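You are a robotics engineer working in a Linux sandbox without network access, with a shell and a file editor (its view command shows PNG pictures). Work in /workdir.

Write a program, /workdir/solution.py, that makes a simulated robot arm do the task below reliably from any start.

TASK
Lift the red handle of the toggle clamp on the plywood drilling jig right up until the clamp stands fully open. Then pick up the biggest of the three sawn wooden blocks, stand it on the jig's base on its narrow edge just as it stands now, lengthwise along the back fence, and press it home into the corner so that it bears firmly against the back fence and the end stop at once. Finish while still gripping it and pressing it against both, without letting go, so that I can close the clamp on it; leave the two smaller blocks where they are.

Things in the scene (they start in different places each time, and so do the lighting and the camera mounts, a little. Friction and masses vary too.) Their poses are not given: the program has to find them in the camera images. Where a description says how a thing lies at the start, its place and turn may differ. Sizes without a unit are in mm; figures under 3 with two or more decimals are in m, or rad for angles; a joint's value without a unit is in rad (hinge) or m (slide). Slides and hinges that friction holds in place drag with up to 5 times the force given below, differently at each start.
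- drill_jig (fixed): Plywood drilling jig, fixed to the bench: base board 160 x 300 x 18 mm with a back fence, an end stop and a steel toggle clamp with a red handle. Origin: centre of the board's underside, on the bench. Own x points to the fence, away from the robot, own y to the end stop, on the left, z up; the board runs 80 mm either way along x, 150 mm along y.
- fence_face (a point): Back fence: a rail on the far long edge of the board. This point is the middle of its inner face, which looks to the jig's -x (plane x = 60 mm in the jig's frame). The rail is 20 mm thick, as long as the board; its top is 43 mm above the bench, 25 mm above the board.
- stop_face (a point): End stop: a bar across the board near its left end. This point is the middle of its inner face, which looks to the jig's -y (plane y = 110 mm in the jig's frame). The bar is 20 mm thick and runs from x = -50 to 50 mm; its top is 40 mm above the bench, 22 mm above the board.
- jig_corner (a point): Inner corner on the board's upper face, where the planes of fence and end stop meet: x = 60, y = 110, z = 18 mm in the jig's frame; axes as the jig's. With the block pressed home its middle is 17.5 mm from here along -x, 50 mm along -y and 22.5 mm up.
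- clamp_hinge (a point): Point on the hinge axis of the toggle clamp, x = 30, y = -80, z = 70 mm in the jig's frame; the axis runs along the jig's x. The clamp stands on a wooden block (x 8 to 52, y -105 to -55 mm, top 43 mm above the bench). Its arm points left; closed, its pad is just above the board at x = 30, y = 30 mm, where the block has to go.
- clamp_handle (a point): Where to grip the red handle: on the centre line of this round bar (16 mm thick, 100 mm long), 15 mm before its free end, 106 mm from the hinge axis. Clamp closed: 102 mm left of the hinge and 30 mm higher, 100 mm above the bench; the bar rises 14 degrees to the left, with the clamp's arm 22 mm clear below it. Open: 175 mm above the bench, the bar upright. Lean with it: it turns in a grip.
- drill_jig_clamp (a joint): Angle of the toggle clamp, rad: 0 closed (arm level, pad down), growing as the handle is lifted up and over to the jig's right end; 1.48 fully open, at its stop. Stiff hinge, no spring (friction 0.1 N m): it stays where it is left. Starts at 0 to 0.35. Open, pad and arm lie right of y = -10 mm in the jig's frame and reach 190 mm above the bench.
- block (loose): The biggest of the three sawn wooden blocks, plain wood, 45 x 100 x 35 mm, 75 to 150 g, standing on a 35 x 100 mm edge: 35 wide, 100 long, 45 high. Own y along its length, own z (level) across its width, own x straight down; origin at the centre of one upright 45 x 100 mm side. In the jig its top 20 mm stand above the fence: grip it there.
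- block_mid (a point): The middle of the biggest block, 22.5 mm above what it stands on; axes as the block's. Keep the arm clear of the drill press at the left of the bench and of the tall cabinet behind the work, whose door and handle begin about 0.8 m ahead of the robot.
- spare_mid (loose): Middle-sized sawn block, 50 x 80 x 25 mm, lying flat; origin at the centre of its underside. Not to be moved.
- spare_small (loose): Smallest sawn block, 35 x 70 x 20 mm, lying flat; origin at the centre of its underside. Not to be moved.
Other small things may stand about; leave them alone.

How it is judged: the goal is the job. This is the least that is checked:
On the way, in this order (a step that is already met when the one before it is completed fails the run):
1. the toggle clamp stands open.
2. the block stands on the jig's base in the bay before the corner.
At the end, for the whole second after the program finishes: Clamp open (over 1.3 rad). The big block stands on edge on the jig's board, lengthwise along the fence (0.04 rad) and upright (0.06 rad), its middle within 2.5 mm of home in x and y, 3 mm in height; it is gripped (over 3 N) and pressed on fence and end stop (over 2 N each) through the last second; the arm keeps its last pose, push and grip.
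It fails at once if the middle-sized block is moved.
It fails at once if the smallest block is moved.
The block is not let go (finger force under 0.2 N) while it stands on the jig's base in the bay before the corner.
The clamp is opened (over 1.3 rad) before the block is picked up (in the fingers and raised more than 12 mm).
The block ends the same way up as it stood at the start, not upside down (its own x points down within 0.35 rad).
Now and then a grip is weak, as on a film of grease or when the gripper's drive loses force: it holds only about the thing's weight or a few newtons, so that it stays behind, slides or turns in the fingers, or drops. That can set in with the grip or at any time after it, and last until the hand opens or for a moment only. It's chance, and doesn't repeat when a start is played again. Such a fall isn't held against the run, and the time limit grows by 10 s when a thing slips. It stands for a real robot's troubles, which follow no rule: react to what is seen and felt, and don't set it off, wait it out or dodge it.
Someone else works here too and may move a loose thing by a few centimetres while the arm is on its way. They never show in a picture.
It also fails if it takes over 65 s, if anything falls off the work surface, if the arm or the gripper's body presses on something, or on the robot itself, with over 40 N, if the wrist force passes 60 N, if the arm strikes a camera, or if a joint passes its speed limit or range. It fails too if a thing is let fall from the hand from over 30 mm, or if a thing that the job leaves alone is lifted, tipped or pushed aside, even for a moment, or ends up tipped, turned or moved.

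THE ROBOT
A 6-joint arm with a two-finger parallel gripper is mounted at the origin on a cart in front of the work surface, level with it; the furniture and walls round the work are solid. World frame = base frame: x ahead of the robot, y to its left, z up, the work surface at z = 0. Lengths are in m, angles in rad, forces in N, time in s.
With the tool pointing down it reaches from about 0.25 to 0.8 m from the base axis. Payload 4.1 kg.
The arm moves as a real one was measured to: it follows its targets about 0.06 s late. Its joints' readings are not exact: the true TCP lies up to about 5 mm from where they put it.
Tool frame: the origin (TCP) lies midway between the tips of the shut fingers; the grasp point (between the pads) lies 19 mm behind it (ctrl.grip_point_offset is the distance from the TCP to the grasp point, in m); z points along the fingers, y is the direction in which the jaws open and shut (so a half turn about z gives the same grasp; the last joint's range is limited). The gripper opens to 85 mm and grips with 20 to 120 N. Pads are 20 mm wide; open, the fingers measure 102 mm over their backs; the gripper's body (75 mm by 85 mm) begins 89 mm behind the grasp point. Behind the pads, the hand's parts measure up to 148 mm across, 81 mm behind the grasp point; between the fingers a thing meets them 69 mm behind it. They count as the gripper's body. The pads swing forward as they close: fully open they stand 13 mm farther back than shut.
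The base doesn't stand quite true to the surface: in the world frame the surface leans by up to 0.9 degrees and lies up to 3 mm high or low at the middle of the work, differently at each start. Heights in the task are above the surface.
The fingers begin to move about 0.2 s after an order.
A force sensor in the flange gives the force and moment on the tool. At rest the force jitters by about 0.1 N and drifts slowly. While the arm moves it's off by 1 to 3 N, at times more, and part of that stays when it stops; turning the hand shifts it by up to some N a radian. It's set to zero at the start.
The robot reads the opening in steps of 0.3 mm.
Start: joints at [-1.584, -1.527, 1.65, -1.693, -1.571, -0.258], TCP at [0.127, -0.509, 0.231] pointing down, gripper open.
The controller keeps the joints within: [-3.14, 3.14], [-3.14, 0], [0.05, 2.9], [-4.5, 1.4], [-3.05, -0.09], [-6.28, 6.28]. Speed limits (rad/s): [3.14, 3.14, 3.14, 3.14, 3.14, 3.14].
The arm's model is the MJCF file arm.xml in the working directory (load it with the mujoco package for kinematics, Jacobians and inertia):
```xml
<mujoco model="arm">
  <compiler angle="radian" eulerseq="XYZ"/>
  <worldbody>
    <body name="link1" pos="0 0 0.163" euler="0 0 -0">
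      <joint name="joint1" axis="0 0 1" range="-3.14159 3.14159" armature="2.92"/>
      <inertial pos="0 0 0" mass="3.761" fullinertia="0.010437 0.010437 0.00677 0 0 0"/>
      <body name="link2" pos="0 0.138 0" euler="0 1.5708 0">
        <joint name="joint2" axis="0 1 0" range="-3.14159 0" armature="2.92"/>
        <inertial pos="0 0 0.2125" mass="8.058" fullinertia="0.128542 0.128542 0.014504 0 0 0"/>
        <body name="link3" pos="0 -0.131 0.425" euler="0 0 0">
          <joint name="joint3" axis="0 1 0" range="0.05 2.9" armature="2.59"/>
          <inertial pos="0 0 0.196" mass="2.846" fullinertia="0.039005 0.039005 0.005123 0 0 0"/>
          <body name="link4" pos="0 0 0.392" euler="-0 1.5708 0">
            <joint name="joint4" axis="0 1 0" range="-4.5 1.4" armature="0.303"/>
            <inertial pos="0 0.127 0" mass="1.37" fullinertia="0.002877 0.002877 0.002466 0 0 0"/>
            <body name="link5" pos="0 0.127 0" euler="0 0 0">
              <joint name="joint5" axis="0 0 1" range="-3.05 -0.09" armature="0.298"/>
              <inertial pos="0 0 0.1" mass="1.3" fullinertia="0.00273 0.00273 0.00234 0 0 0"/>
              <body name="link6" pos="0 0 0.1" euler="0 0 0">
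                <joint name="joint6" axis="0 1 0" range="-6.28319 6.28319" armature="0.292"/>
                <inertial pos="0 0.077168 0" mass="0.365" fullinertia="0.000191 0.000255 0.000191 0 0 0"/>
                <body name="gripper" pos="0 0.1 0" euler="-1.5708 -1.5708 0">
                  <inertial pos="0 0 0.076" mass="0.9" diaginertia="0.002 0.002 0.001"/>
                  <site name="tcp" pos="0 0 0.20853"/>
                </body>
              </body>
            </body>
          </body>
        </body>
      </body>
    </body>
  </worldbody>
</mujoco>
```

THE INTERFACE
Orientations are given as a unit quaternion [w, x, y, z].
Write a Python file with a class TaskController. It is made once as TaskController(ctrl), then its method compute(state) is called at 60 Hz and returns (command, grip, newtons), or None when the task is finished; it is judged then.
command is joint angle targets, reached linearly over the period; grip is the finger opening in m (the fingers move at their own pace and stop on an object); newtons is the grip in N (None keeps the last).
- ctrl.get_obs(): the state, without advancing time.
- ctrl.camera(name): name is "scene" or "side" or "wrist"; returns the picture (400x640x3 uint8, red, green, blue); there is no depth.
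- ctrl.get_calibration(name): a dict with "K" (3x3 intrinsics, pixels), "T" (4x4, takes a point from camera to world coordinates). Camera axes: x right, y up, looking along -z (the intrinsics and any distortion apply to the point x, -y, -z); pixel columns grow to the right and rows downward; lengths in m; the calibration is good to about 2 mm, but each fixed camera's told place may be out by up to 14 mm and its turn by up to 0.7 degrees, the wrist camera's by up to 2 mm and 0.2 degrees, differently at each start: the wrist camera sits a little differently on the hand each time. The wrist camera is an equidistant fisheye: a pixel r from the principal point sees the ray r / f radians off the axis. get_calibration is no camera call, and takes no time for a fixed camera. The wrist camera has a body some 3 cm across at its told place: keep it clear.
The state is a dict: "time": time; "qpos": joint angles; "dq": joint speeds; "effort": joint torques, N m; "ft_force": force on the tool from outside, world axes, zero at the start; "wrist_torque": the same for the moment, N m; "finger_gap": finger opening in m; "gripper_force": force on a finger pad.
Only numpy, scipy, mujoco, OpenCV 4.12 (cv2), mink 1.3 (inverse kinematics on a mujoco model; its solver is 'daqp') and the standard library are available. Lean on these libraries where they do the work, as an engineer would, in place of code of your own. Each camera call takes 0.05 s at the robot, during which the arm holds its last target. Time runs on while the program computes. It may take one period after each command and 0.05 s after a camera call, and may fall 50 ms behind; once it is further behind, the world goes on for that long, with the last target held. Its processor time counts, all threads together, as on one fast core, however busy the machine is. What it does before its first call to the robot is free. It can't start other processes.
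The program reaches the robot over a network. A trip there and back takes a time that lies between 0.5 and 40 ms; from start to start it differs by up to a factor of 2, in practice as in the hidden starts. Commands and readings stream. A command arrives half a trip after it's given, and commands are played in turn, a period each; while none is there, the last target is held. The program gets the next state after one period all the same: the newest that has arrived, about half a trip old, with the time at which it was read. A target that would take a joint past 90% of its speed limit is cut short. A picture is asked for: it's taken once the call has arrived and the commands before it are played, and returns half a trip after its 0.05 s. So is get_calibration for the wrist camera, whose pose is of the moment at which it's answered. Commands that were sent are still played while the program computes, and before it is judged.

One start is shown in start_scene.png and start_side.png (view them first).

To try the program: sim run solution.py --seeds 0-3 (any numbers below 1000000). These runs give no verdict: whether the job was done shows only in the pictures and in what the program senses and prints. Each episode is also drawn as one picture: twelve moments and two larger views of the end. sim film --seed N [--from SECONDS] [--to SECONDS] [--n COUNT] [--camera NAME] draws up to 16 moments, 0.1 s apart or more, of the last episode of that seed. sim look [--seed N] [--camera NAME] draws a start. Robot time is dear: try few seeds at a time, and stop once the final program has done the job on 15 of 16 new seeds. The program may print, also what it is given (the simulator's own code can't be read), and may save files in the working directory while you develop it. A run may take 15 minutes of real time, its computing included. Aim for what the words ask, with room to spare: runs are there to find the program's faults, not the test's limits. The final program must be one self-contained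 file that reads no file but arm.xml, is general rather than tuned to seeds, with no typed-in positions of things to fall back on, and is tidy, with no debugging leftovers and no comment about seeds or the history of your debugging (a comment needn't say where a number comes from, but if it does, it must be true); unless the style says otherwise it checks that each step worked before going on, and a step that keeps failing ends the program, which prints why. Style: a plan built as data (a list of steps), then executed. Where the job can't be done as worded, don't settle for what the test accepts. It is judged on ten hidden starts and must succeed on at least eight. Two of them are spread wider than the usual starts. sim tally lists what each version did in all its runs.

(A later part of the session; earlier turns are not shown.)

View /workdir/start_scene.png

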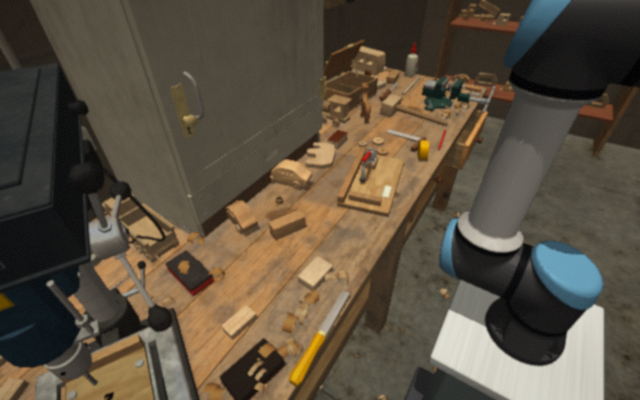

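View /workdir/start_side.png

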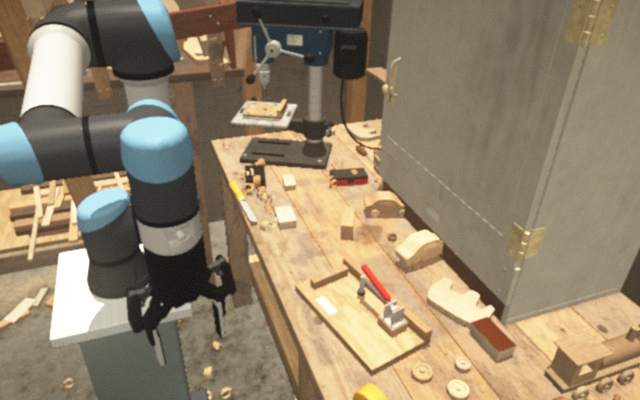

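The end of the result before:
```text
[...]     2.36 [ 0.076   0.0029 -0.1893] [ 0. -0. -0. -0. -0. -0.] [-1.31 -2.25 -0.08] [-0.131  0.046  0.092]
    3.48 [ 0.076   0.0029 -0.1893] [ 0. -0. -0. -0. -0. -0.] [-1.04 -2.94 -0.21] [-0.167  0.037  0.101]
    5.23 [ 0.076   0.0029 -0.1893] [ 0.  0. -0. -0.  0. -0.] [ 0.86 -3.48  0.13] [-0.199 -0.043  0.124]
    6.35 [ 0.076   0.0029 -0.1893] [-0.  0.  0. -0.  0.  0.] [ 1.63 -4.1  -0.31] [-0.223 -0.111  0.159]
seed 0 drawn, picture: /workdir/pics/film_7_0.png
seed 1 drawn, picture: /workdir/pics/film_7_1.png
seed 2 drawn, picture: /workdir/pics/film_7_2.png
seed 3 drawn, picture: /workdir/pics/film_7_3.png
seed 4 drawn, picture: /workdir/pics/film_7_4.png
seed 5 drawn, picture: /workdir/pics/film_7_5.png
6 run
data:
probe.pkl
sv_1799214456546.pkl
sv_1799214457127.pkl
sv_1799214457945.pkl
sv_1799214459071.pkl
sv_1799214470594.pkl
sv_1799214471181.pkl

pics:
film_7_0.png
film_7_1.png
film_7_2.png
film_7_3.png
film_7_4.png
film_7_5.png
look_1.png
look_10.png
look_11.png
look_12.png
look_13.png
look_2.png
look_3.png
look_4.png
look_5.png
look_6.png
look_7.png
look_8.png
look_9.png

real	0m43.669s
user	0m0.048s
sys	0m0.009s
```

```bash
cd /workdir; python -c "
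import cv2,numpy as np,pickle,glob
F=sorted(glob.glob('data/sv_*'))
for k in (0,1):
  rows=[]
  for f in F[3*k:3*k+3]:
    V,l=pickle.load(open(f,'rb'))
    rows.append(np.hstack([V[i][1] for i in (2,4,5)]))
  cv2.imwrite(f'm{k+1}.png',np.vstack(rows)[...,::-1])
V,l=pickle.load(open(F[0],'rb'))
cv2.imwrite('m3.png',cv2.resize(V[6][1][...,::-1],None,fx=2.5,fy=2.5,interpolation=cv2.INTER_CUBIC))
"
```

View /workdir/m1.png

View /workdir/m2.png

View /workdir/m3.png

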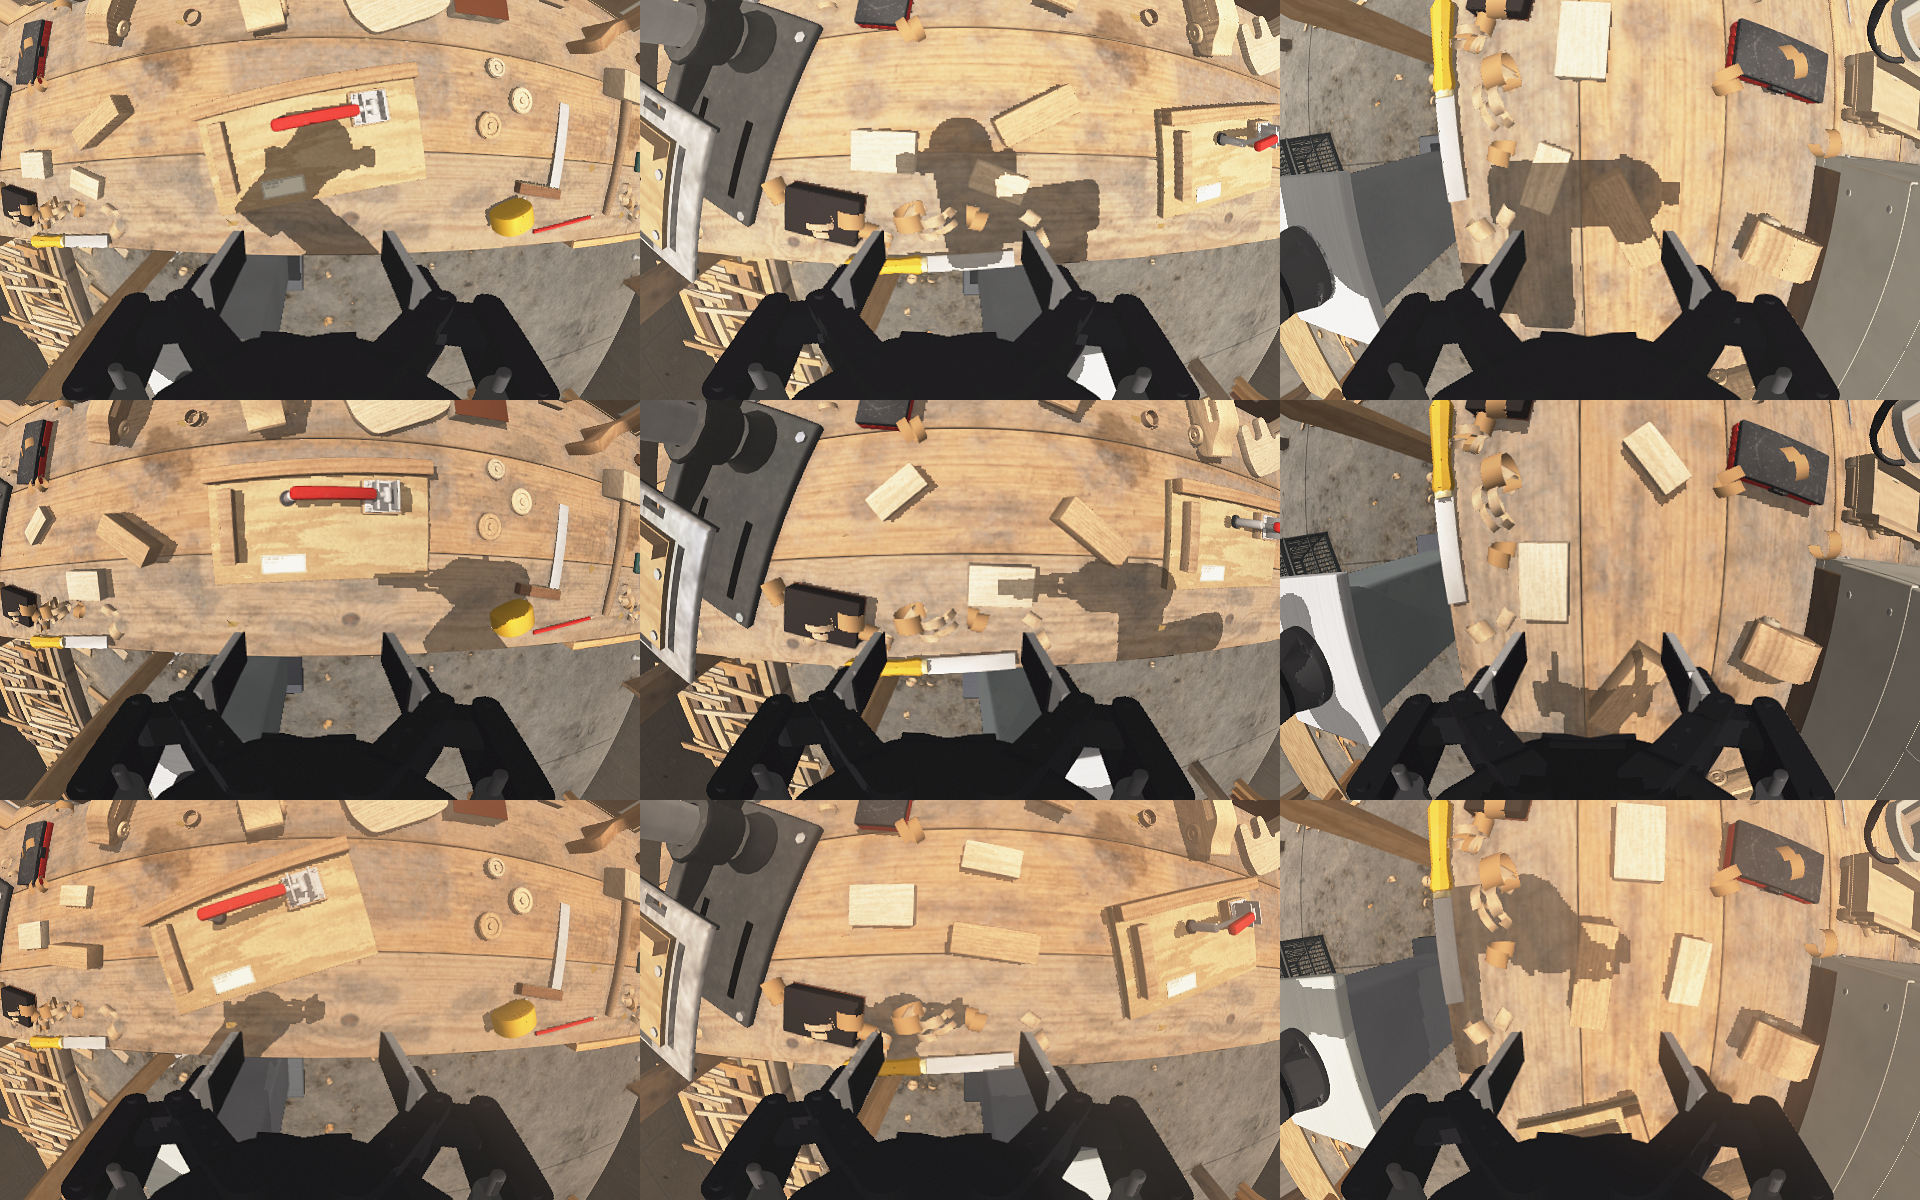

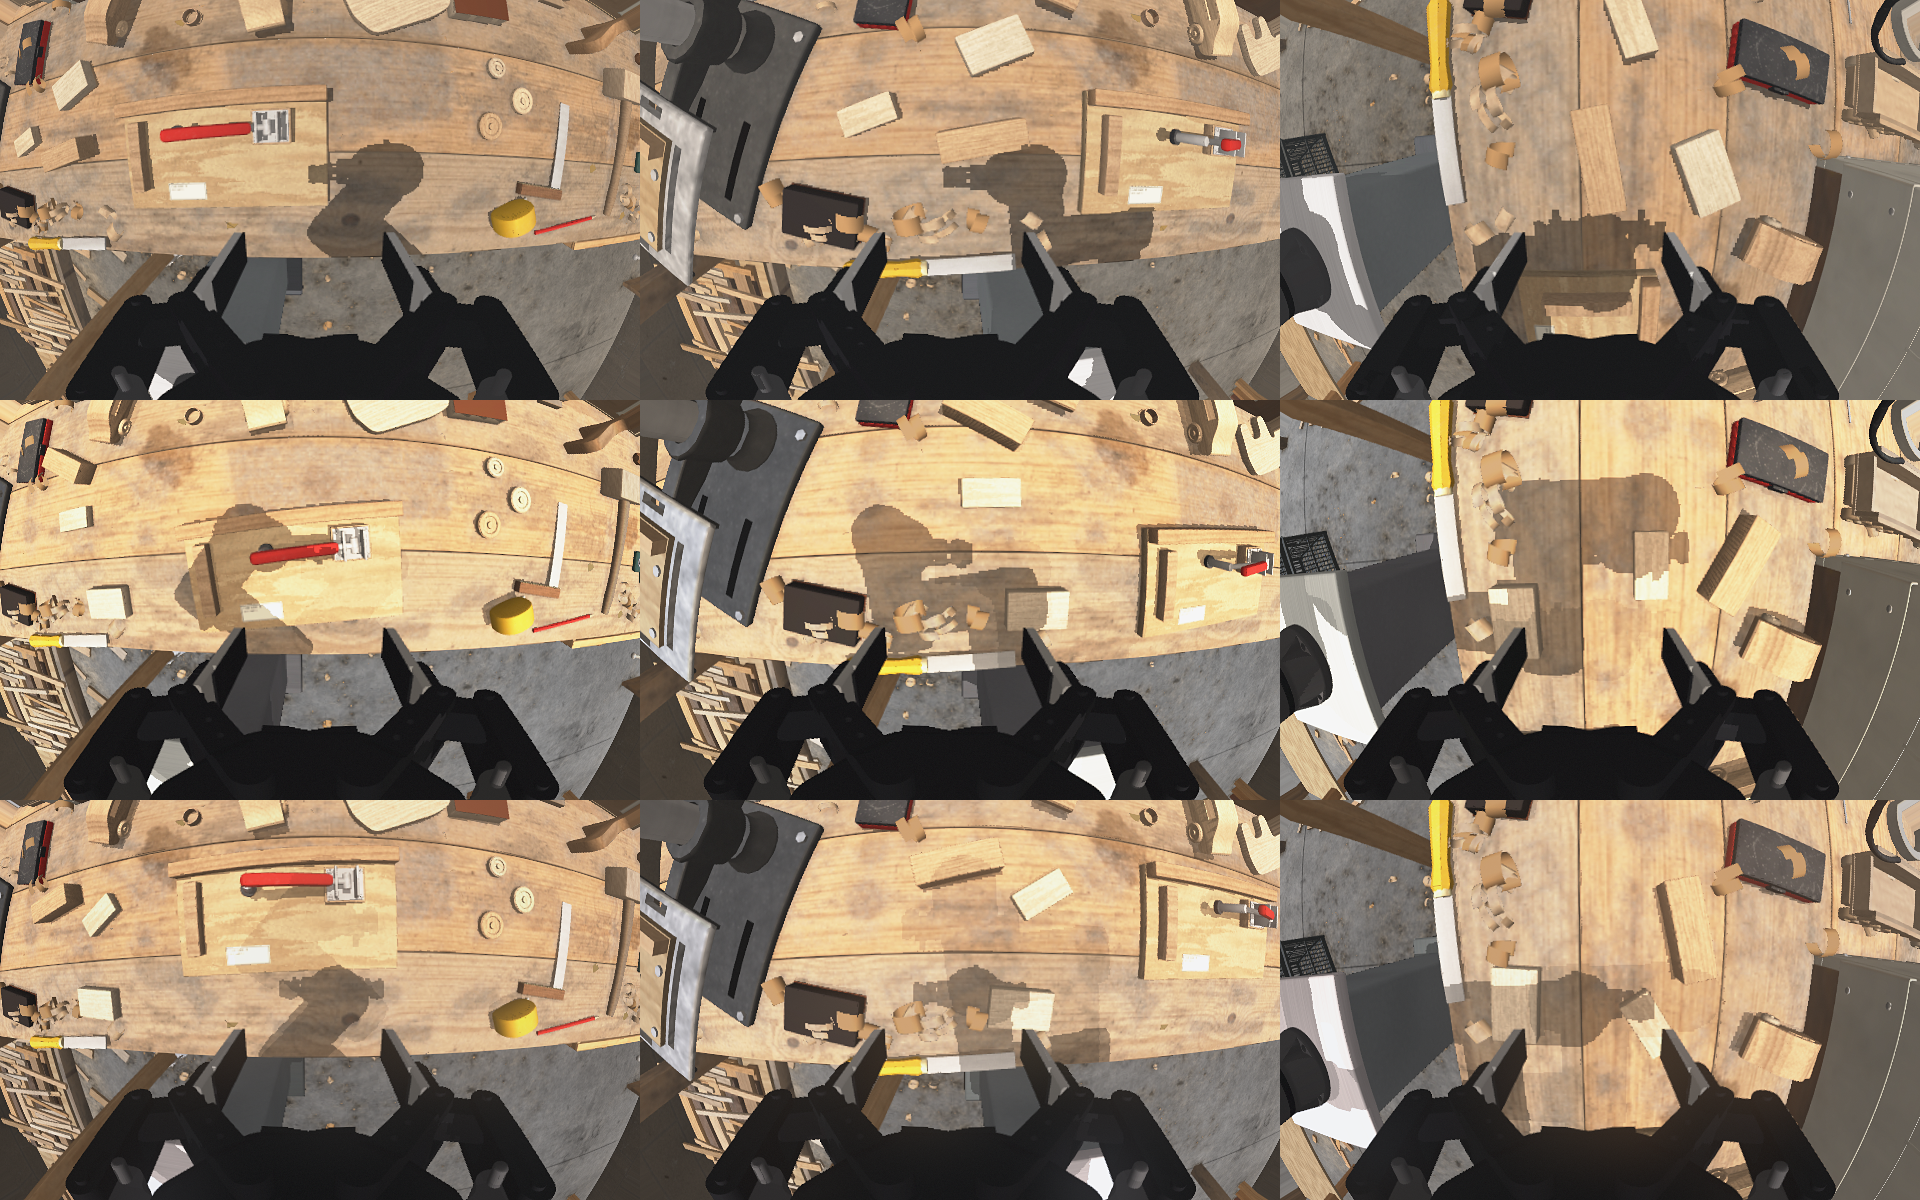

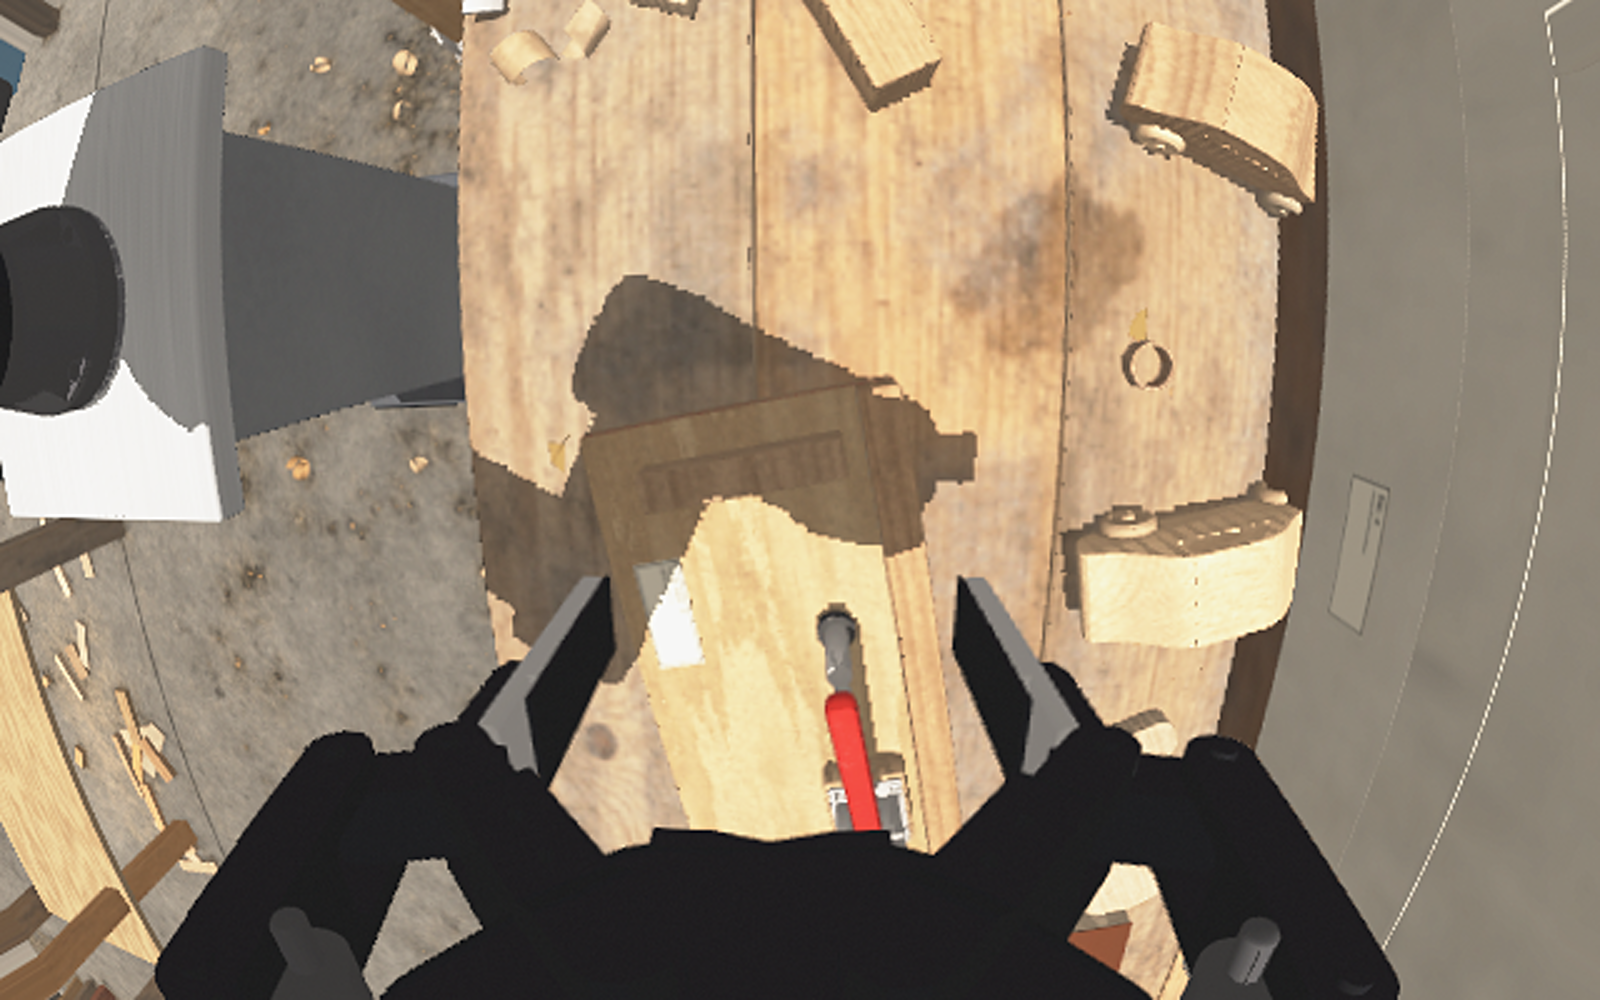

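```bash
cd /workdir; cat > vis.py <<'E'
import itertools

import cv2
import mink
import mujoco
import numpy as np
from scipy.spatial.transform import Rotation, Slerp
from scipy.stats import qmc

cv2.setNumThreads(1)

MM = 1e-3
EX, EY, EZ = np.eye(3)

# ---------------------------------------------------------------- the things
# Shapes are lists of boxes (low corner, high corner) in the thing's own frame.
JIG = MM * np.array([[(-80, -150, 0), (80, 150, 18)],      # board
                     [(60, -150, 18), (80, 150, 43)],      # fence
                     [(-50, 110, 18), (50, 130, 40)],      # end stop
                     [(8, -105, 18), (52, -55, 43)]])      # clamp's foot
BOARD_TOP = 18 * MM
HINGE = MM * np.array([30, -80, 70])
HANDLE_GRIP = MM * np.array([0, 102, 30])                  # from the hinge, clamp closed
HANDLE_RISE = np.radians(14)
HANDLE_RADIUS = 8 * MM
CLAMP_STOP = 1.48
HOME = MM * np.array([42.5, 60, 18])                       # middle of the block's underside


def cuboid(width, length, height):
    """A block with its origin in the middle of its underside, y along its length."""
    return np.array([[(-width / 2, -length / 2, 0), (width / 2, length / 2, height)]])


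BLOCK_W, BLOCK_L, BLOCK_H = 35 * MM, 100 * MM, 45 * MM
BLOCK = cuboid(BLOCK_W, BLOCK_L, BLOCK_H)
BLOCK_ON_SIDE = cuboid(BLOCK_H, BLOCK_L, BLOCK_W)
SPARES = [cuboid(50 * MM, 80 * MM, 25 * MM), cuboid(35 * MM, 70 * MM, 20 * MM)]


# ------------------------------------------------------------------ geometry
def frame(position=(0, 0, 0), rotvec=(0, 0, 0)):
    T = np.eye(4)
    T[:3, :3] = Rotation.from_rotvec(rotvec).as_matrix()
    T[:3, 3] = position
    return T


def apply(T, points):
    return points @ T[:3, :3].T + T[:3, 3]


def yaw_of(T):
    return np.arctan2(T[1, 0], T[0, 0])


def angle_between(A, B):
    return Rotation.from_matrix(A[:3, :3].T @ B[:3, :3]).magnitude()


def handle_frame(jig, angle):
    """Frame at the handle's grip point, y along the bar towards its free end."""
    return jig @ frame(HINGE, angle * EX) @ frame(HANDLE_GRIP, HANDLE_RISE * EX)


# -------------------------------------------------------------------- vision
class View:
    """A picture of the wrist fisheye, with its pose."""

    def __init__(self, image, calibration):
        self.K, self.T = calibration["K"], calibration["T"]
        self.eye = self.T[:3, 3]
        r, g, b = cv2.split(image.astype(np.float32))
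        self.red = (r > 60) & (r > 1.9 * g) & (r > 1.9 * b)
        foreign = self.red | ((r - b < 0.16 * r) & (r < 215)) | (r < 40)
        foreign = cv2.morphologyEx(foreign.astype(np.uint8), cv2.MORPH_OPEN, np.ones((2, 2), np.uint8))
        wood = 1 - cv2.dilate(foreign, np.ones((5, 5), np.uint8))
        # Log brightness, two log colour ratios, and where the picture shows wood.
        r, g, b = np.log(r + 8), np.log(g + 8), np.log(b + 8)
        self.layers = cv2.merge([(r + g + b) / 3, 1.5 * (r - g), 1.5 * (g - b), wood.astype(np.float32)])

    def project(self, points):
        p = (points - self.eye) @ self.T[:3, :3] * (1, -1, -1)
        off_axis = np.hypot(p[..., 0], p[..., 1]) + 1e-12
        scale = np.arctan2(off_axis, p[..., 2]) / off_axis
        return p[..., :2] * scale[..., None] * np.diag(self.K)[:2] + self.K[:2, 2]

    def rays(self, pixels):
        p = (pixels - self.K[:2, 2]) / np.diag(self.K)[:2]
        angle = np.linalg.norm(p, axis=-1, keepdims=True)
        return np.hstack([p * np.sinc(angle / np.pi), np.cos(angle)]) * (1, -1, -1) @ self.T[:3, :3].T

    def sample(self, pixels):
        grid = pixels.astype(np.float32).reshape(len(pixels), -1, 2)
        return cv2.remap(self.layers, grid, None, cv2.INTER_LINEAR).reshape(*pixels.shape[:-1], 4)


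def edge_strength(gradient):
    """Maps a colour gradient per pixel to 0..1, so that faint edges count too."""
    size = np.sqrt(np.einsum("...i,...i", gradient, gradient))
    return size / (size + 0.04)


def edge_pieces(shape, piece=0.018):
    """Cuts a shape's edges into short pieces: their middles and half-length vectors."""
    middles, halves = [], []
    for box, axis in itertools.product(shape, range(3)):
        length = box[1, axis] - box[0, axis]
        count = max(1, round(length / piece))
        for ends in itertools.product((0, 1), repeat=2):
            points = np.tile(box[np.insert(ends, axis, 0), range(3)], (count, 1))
            points[:, axis] += (np.arange(count) + 0.5) * length / count
            middles.append(points)
            halves.append(np.tile(np.eye(3)[axis] * 0.45 * length / count, (count, 1)))
    return np.vstack(middles), np.vstack(halves)


def unhidden(shape, points, eye):
    """Which of the points on a shape can be seen from the eye (all in its frame)."""
    t = (shape[:, :, None] + MM * np.array([0.05, -0.05])[:, None, None] - points) / (eye - points + 1e-12)
    enter, leave = t.min(axis=1).max(axis=-1), t.max(axis=1).min(axis=-1)
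    return ~((leave > enter) & (leave > 0)).any(axis=0)


def edge_evidence(view, shape, pieces, pose, reach):
    """Searches across each visible edge piece, `reach` pixels either way.

    Returns how each piece shifts with the pose, and the offsets and strengths of
    the picture's edges near it.
    """
    middles, halves = pieces
    seen = unhidden(shape, middles, apply(np.linalg.inv(pose), view.eye))
    middles, halves = middles[seen], halves[seen]
    line = view.project(apply(pose, middles[:, None] + np.linspace(-1, 1, 7)[:, None] * halves[:, None]))
    tangent = line[:, -1] - line[:, 0]
    length = np.linalg.norm(tangent, axis=1) + 1e-9
    normal = tangent[:, ::-1] * (1, -1) / length[:, None]
    offsets = np.arange(-reach - 1, reach + 1.1, 0.5)
    strip = view.sample(line[:, None] + offsets[:, None, None] * normal[:, None, None]).mean(axis=2)
    wood = strip[:, 2:-2, 3] > 0.9
    strength = edge_strength((strip[:, 2:, :3] - strip[:, :-2, :3]))
    before, here, after = strength[:, :-2], strength[:, 1:-1], strength[:, 2:]
    peaks = np.where((here > before) & (here >= after) & wood, here, 0)
    places = offsets[2:-2] + 0.25 * (after - before) / np.maximum(2 * here - before - after, 1e-6)
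    best = np.argsort(-peaks, axis=1)[:, :max(3, reach // 2)]
    motions = np.concatenate([np.broadcast_to(np.eye(3), (len(middles), 3, 3)),
                              np.cross(np.eye(3), middles[:, None])], axis=1)
    moved = view.project(apply(pose, middles[:, None] + 1e-4 * motions))
    jacobian = np.einsum("npi,ni->np", moved - line[:, 3:4], normal) / 1e-4
    keep = (length > 4) & wood[:, wood.shape[1] // 2]
    return (jacobian[keep], np.take_along_axis(places, best, 1)[keep],
            np.take_along_axis(peaks, best, 1)[keep])


def match(places, peaks, shift, blur):
    """For each piece, the weight and offset of the edge that suits its shift best."""
    weights = peaks * np.exp(-0.5 * ((places - shift[:, None]) / blur) ** 2)
    best = weights.argmax(axis=1)
    rows = np.arange(len(best))
    return weights[rows, best], places[rows, best]


SOBOL = 2 * qmc.Sobol(6, seed=0).random_base2(11) - 1


def fit_shape(views, shape, pose, spread, stages):
    """Moves a shape until its edges lie on the pictures' edges.

    `spread` is how far off the pose may be (own x, y, z, then turns about them) and
    `stages` lists (share of it to search, tolerance in pixels). Returns the pose and
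    each view's support, the mean strength of the edges found.
    """
    pieces = edge_pieces(shape)
    spread = np.asarray(spread, float)
    for share, blur in stages:
        nearest = min(np.linalg.norm(view.eye - pose[:3, 3]) for view in views)
        reach = int(share * np.linalg.norm(spread[:3]) * views[0].K[0, 0] / nearest + 3 * blur + 1)
        evidence = [edge_evidence(view, shape, pieces, pose, reach) for view in views]
        jacobian, places, peaks = (np.concatenate(part) for part in zip(*evidence))
        if len(jacobian) < 6:
            return pose, np.zeros(len(views))
        jacobian = jacobian * spread
        step = np.zeros(6)
        if share:
            grid = np.arange(-reach, reach + 0.1, 0.5)
            table = (peaks[..., None] * np.exp(-0.5 * ((places[..., None] - grid) / blur) ** 2)).max(axis=1)
            trials = share * SOBOL
            cells = np.clip(2 * (jacobian @ trials.T + reach) + 0.5, 0, len(grid) - 1).astype(int)
            step = trials[np.take_along_axis(table, cells, 1).sum(axis=0).argmax()]
        for _ in range(8):
            weight, target = match(places, peaks, jacobian @ step, blur)
            weighted = jacobian.T * weight / blur ** 2
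            step = np.linalg.solve(weighted @ jacobian + 2 * np.eye(6), weighted @ target)
        step = step * spread
        pose = pose @ frame(step[:3], step[3:])
    support = [match(places, peaks, jacobian @ step, 1.0)[0].sum() / max(len(jacobian), 12)
               for jacobian, places, peaks in evidence]
    return pose, np.array(support)


def top_face_candidates(views, shape, floor, centre, radius, count):
    """Poses at which the outline of a block's top face shows in the views, best first."""
    cell = 2 * MM
    half_w, half_l = np.round(shape[0, 1, :2] / cell).astype(int)
    half = int(radius / cell) + half_l + 2
    size = 2 * half + 1
    across = cell * (np.arange(size) - half)
    plane = np.stack(np.broadcast_arrays(centre[0] + across, centre[1] + across[:, None],
                                         floor + shape[0, 1, 2]), axis=-1)
    maps = [view.sample(view.project(plane)) for view in views]
    inside = np.hypot(across, across[:, None]) < radius

    def pair(lines, gap, axis):
        return np.roll(lines, gap, axis) + np.roll(lines, -gap, axis)

    found = []
    for turn in np.arange(0, np.pi / 2, np.pi / 36):
        warp = cv2.getRotationMatrix2D((half, half), np.degrees(turn), 1)
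        along_y = along_x = 0
        for layers in maps:
            layers = cv2.warpAffine(layers, warp, (size, size))
            lines = []
            for dx, dy, window in ((1, 0, (1, 13)), (0, 1, (13, 1))):
                smooth = cv2.blur(layers, window)
                gradient = cv2.Sobel(smooth, -1, dx, dy, ksize=1, scale=0.5)
                lines.append(np.where(smooth[..., 3] > 0.9, edge_strength(gradient[..., :3]), 0.15))
            along_y, along_x = along_y + lines[0], along_x + lines[1]
        for yaw, sides, ends, axis in ((turn, along_y, along_x, 1), (turn + np.pi / 2, along_x, along_y, 0)):
            sides = cv2.blur(sides, (1, 2 * half_l - 13) if axis else (2 * half_l - 13, 1))
            score = inside * (pair(sides, half_w, axis) + 0.7 * pair(ends, half_l, 1 - axis))
            rows, columns = np.nonzero((score == cv2.dilate(score, np.ones((7, 7)))) & (score > 0))
            for i in np.argsort(-score[rows, columns])[:count]:
                place = apply(frame((*centre[:2], floor), turn * EZ), np.array([across[columns[i]], across[rows[i]], 0]))
                found.append((score[rows[i], columns[i]], place, yaw))
    kept = []
    for _, place, yaw in sorted(found, key=lambda item: -item[0]):
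        if all(np.linalg.norm(place - p) > 10 * MM or abs(np.sin(yaw - y)) > 0.3 for p, y in kept):
            kept.append((place, yaw))
            if len(kept) == count:
                break
    return [frame(place, yaw * EZ) for place, yaw in kept]


def handle_overlap(views, jig, angle):
    """How well the handle at this clamp angle covers the red pixels round the clamp, 0..1."""
    bar = apply(handle_frame(jig, angle), np.linspace(-80 * MM, 10 * MM, 24)[:, None] * EY)
    both = either = 0
    for view in views:
        drawn, near = np.zeros((2, *view.red.shape), np.uint8)
        pixels_per_m = view.K[0, 0] / np.linalg.norm(bar - view.eye, axis=1)
        for pixel, scale in zip(view.project(bar), pixels_per_m):
            cv2.circle(drawn, np.round(16 * pixel).astype(int), int(16 * HANDLE_RADIUS * scale), 1, -1, shift=4)
        cv2.circle(near, view.project(apply(jig, HINGE)).astype(int), int(0.13 * pixels_per_m.max()), 1, -1)
        both += np.count_nonzero(drawn & view.red)
        either += np.count_nonzero(drawn | (near & view.red))
    return both / max(either, 1)


def clamp_angle(views, jig):
    """The clamp's angle and the overlap that backs it."""
    coarse = max(np.arange(0, 1.55, 0.08), key=lambda angle: handle_overlap(views, jig, angle))
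    overlap, angle = max((handle_overlap(views, jig, a), a) for a in coarse + np.arange(-0.06, 0.065, 0.01))
    return angle, overlap


def jig_guesses(view):
    """Jig poses suggested by red bars in a view, taken as the handle nearly closed."""
    count, labels, stats, _ = cv2.connectedComponentsWithStats(view.red.astype(np.uint8))
    bar_middle = handle_frame(np.eye(4), 0.17) @ frame(-35 * MM * EY)
    for label in 1 + np.nonzero(stats[1:, cv2.CC_STAT_AREA] > 150)[0]:
        rays = view.rays(np.argwhere(labels == label)[:, ::-1])
        points = view.eye + rays * ((bar_middle[2, 3] - view.eye[2]) / rays[:, 2:])
        variance, axes = np.linalg.eigh(np.cov(points[:, :2].T))
        width, length = np.sqrt(12 * variance)
        if 10 * MM < width < 26 * MM and 60 * MM < length < 150 * MM:
            along = axes[:, 1] * np.sign(axes[1, 1])
            yield frame(points.mean(axis=0), np.arctan2(-along[0], along[1]) * EZ) @ frame(-bar_middle[:3, 3])


def find_jig(views):
    """The jig's pose and its support, or None."""
    fits = [fit_shape(views, JIG, guess, (15 * MM, 25 * MM, 5 * MM, 0.01, 0.01, 0.1),
                      ((1, 3.0), (0.35, 1.5), (0.1, 1.0), (0, 0.7)))
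            for view in views for guess in jig_guesses(view)]
    return max(fits, key=lambda fit: fit[1].mean(), default=None)


BLOCK_SPREAD = (4 * MM, 6 * MM, 6 * MM, 0.002, 0.002, 0.08)
BLOCK_STAGES = ((1, 1.2), (0, 0.8))
E
cat > t1.py <<'E'
from vis import *
import pickle,glob,time
np.set_printoptions(precision=3,suppress=True,linewidth=150)
def draw(im,v,shape,pose,col,s=2):
    m,h=edge_pieces(shape,.004); m=m[unhidden(shape,m,apply(np.linalg.inv(pose),v.eye))]
    for p in v.project(apply(pose,m)): cv2.circle(im,tuple(np.round((p+.5)*s-.5).astype(int)),0,col,-1)
def big(im,s=2): return cv2.resize(im[...,::-1],None,fx=s,fy=s,interpolation=cv2.INTER_CUBIC)
if __name__=='__main__':
  out=[]
  for f in sorted(glob.glob('data/sv_*')):
    V,l=pickle.load(open(f,'rb')); W=[View(v[1],v[2]) for v in V[2:]]
    t=time.process_time(); jig,s=find_jig(W[:2]); t1=time.process_time()
    print('jig',jig[:3,3],Rotation.from_matrix(jig[:3,:3]).as_rotvec(),s,clamp_angle(W[:2],jig),t1-t,time.process_time()-t1)
    j2,s=fit_shape([W[4],W[2]],JIG,jig,(.005,.005,.005,.01,.01,.02),((1,1.5),(0,.8)));print('   ',j2[:3,3],Rotation.from_matrix(j2[:3,:3]).as_rotvec(),s,clamp_angle(W[4:],j2))
    a=big(V[2][1]);draw(a,W[0],JIG,jig,(255,0,0))
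    t=time.process_time(); C=top_face_candidates(W[1:3],BLOCK,jig[2,3],(.55,.15),.3,10);t1=time.process_time()
    R=[fit_shape(W[1:3],BLOCK,c,BLOCK_SPREAD,BLOCK_STAGES) for c in C];print(t1-t,time.process_time()-t1)
    o=sorted(range(len(R)),key=lambda i:-R[i][1].mean())
    for i in o[:4]: print('   ',i,R[i][0][:3,3],round(yaw_of(R[i][0]),3),R[i][1])
    b=big(V[4][1]);draw(b,W[2],BLOCK,R[o[0]][0],(255,0,0));draw(b,W[2],BLOCK,R[o[1]][0],(0,0,255))
    out.append(np.hstack([a[50:500,200:950],b[:450,300:1100]]))
  cv2.imwrite('m1.png',np.vstack(out[:3]));cv2.imwrite('m2.png',np.vstack(out[3:]))
E
OMP_NUM_THREADS=1 python t1.py
```

View /workdir/m1.png

View /workdir/m2.png

```text
jig [ 0.529 -0.243 -0.001] [-0.002  0.004  0.186] [0.738 0.651] (np.float64(0.07), np.float64(0.7555660824253908)) 0.24933076899999995 0.03184091099999997
    [ 0.53  -0.245 -0.005] [0.004 0.007 0.179] [0.552 0.688] (np.float64(0.08000000000000002), np.float64(0.5901287553648069))
Traceback (most recent call last):
  File "/workdir/t1.py", line 16, in <module>
    t=time.process_time(); C=top_face_candidates(W[1:3],BLOCK,jig[2,3],(.55,.15),.3,10);t1=time.process_time()
                             ~~~~~~~~~~~~~~~~~~~^^^^^^^^^^^^^^^^^^^^^^^^^^^^^^^^^^^^^^^
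  File "/workdir/vis.py", line 218, in top_face_candidates
    warp = cv2.getRotationMatrix2D((half, half), np.degrees(turn), 1)
TypeError: Can't parse 'center'. Sequence item with index 0 has a wrong type
```

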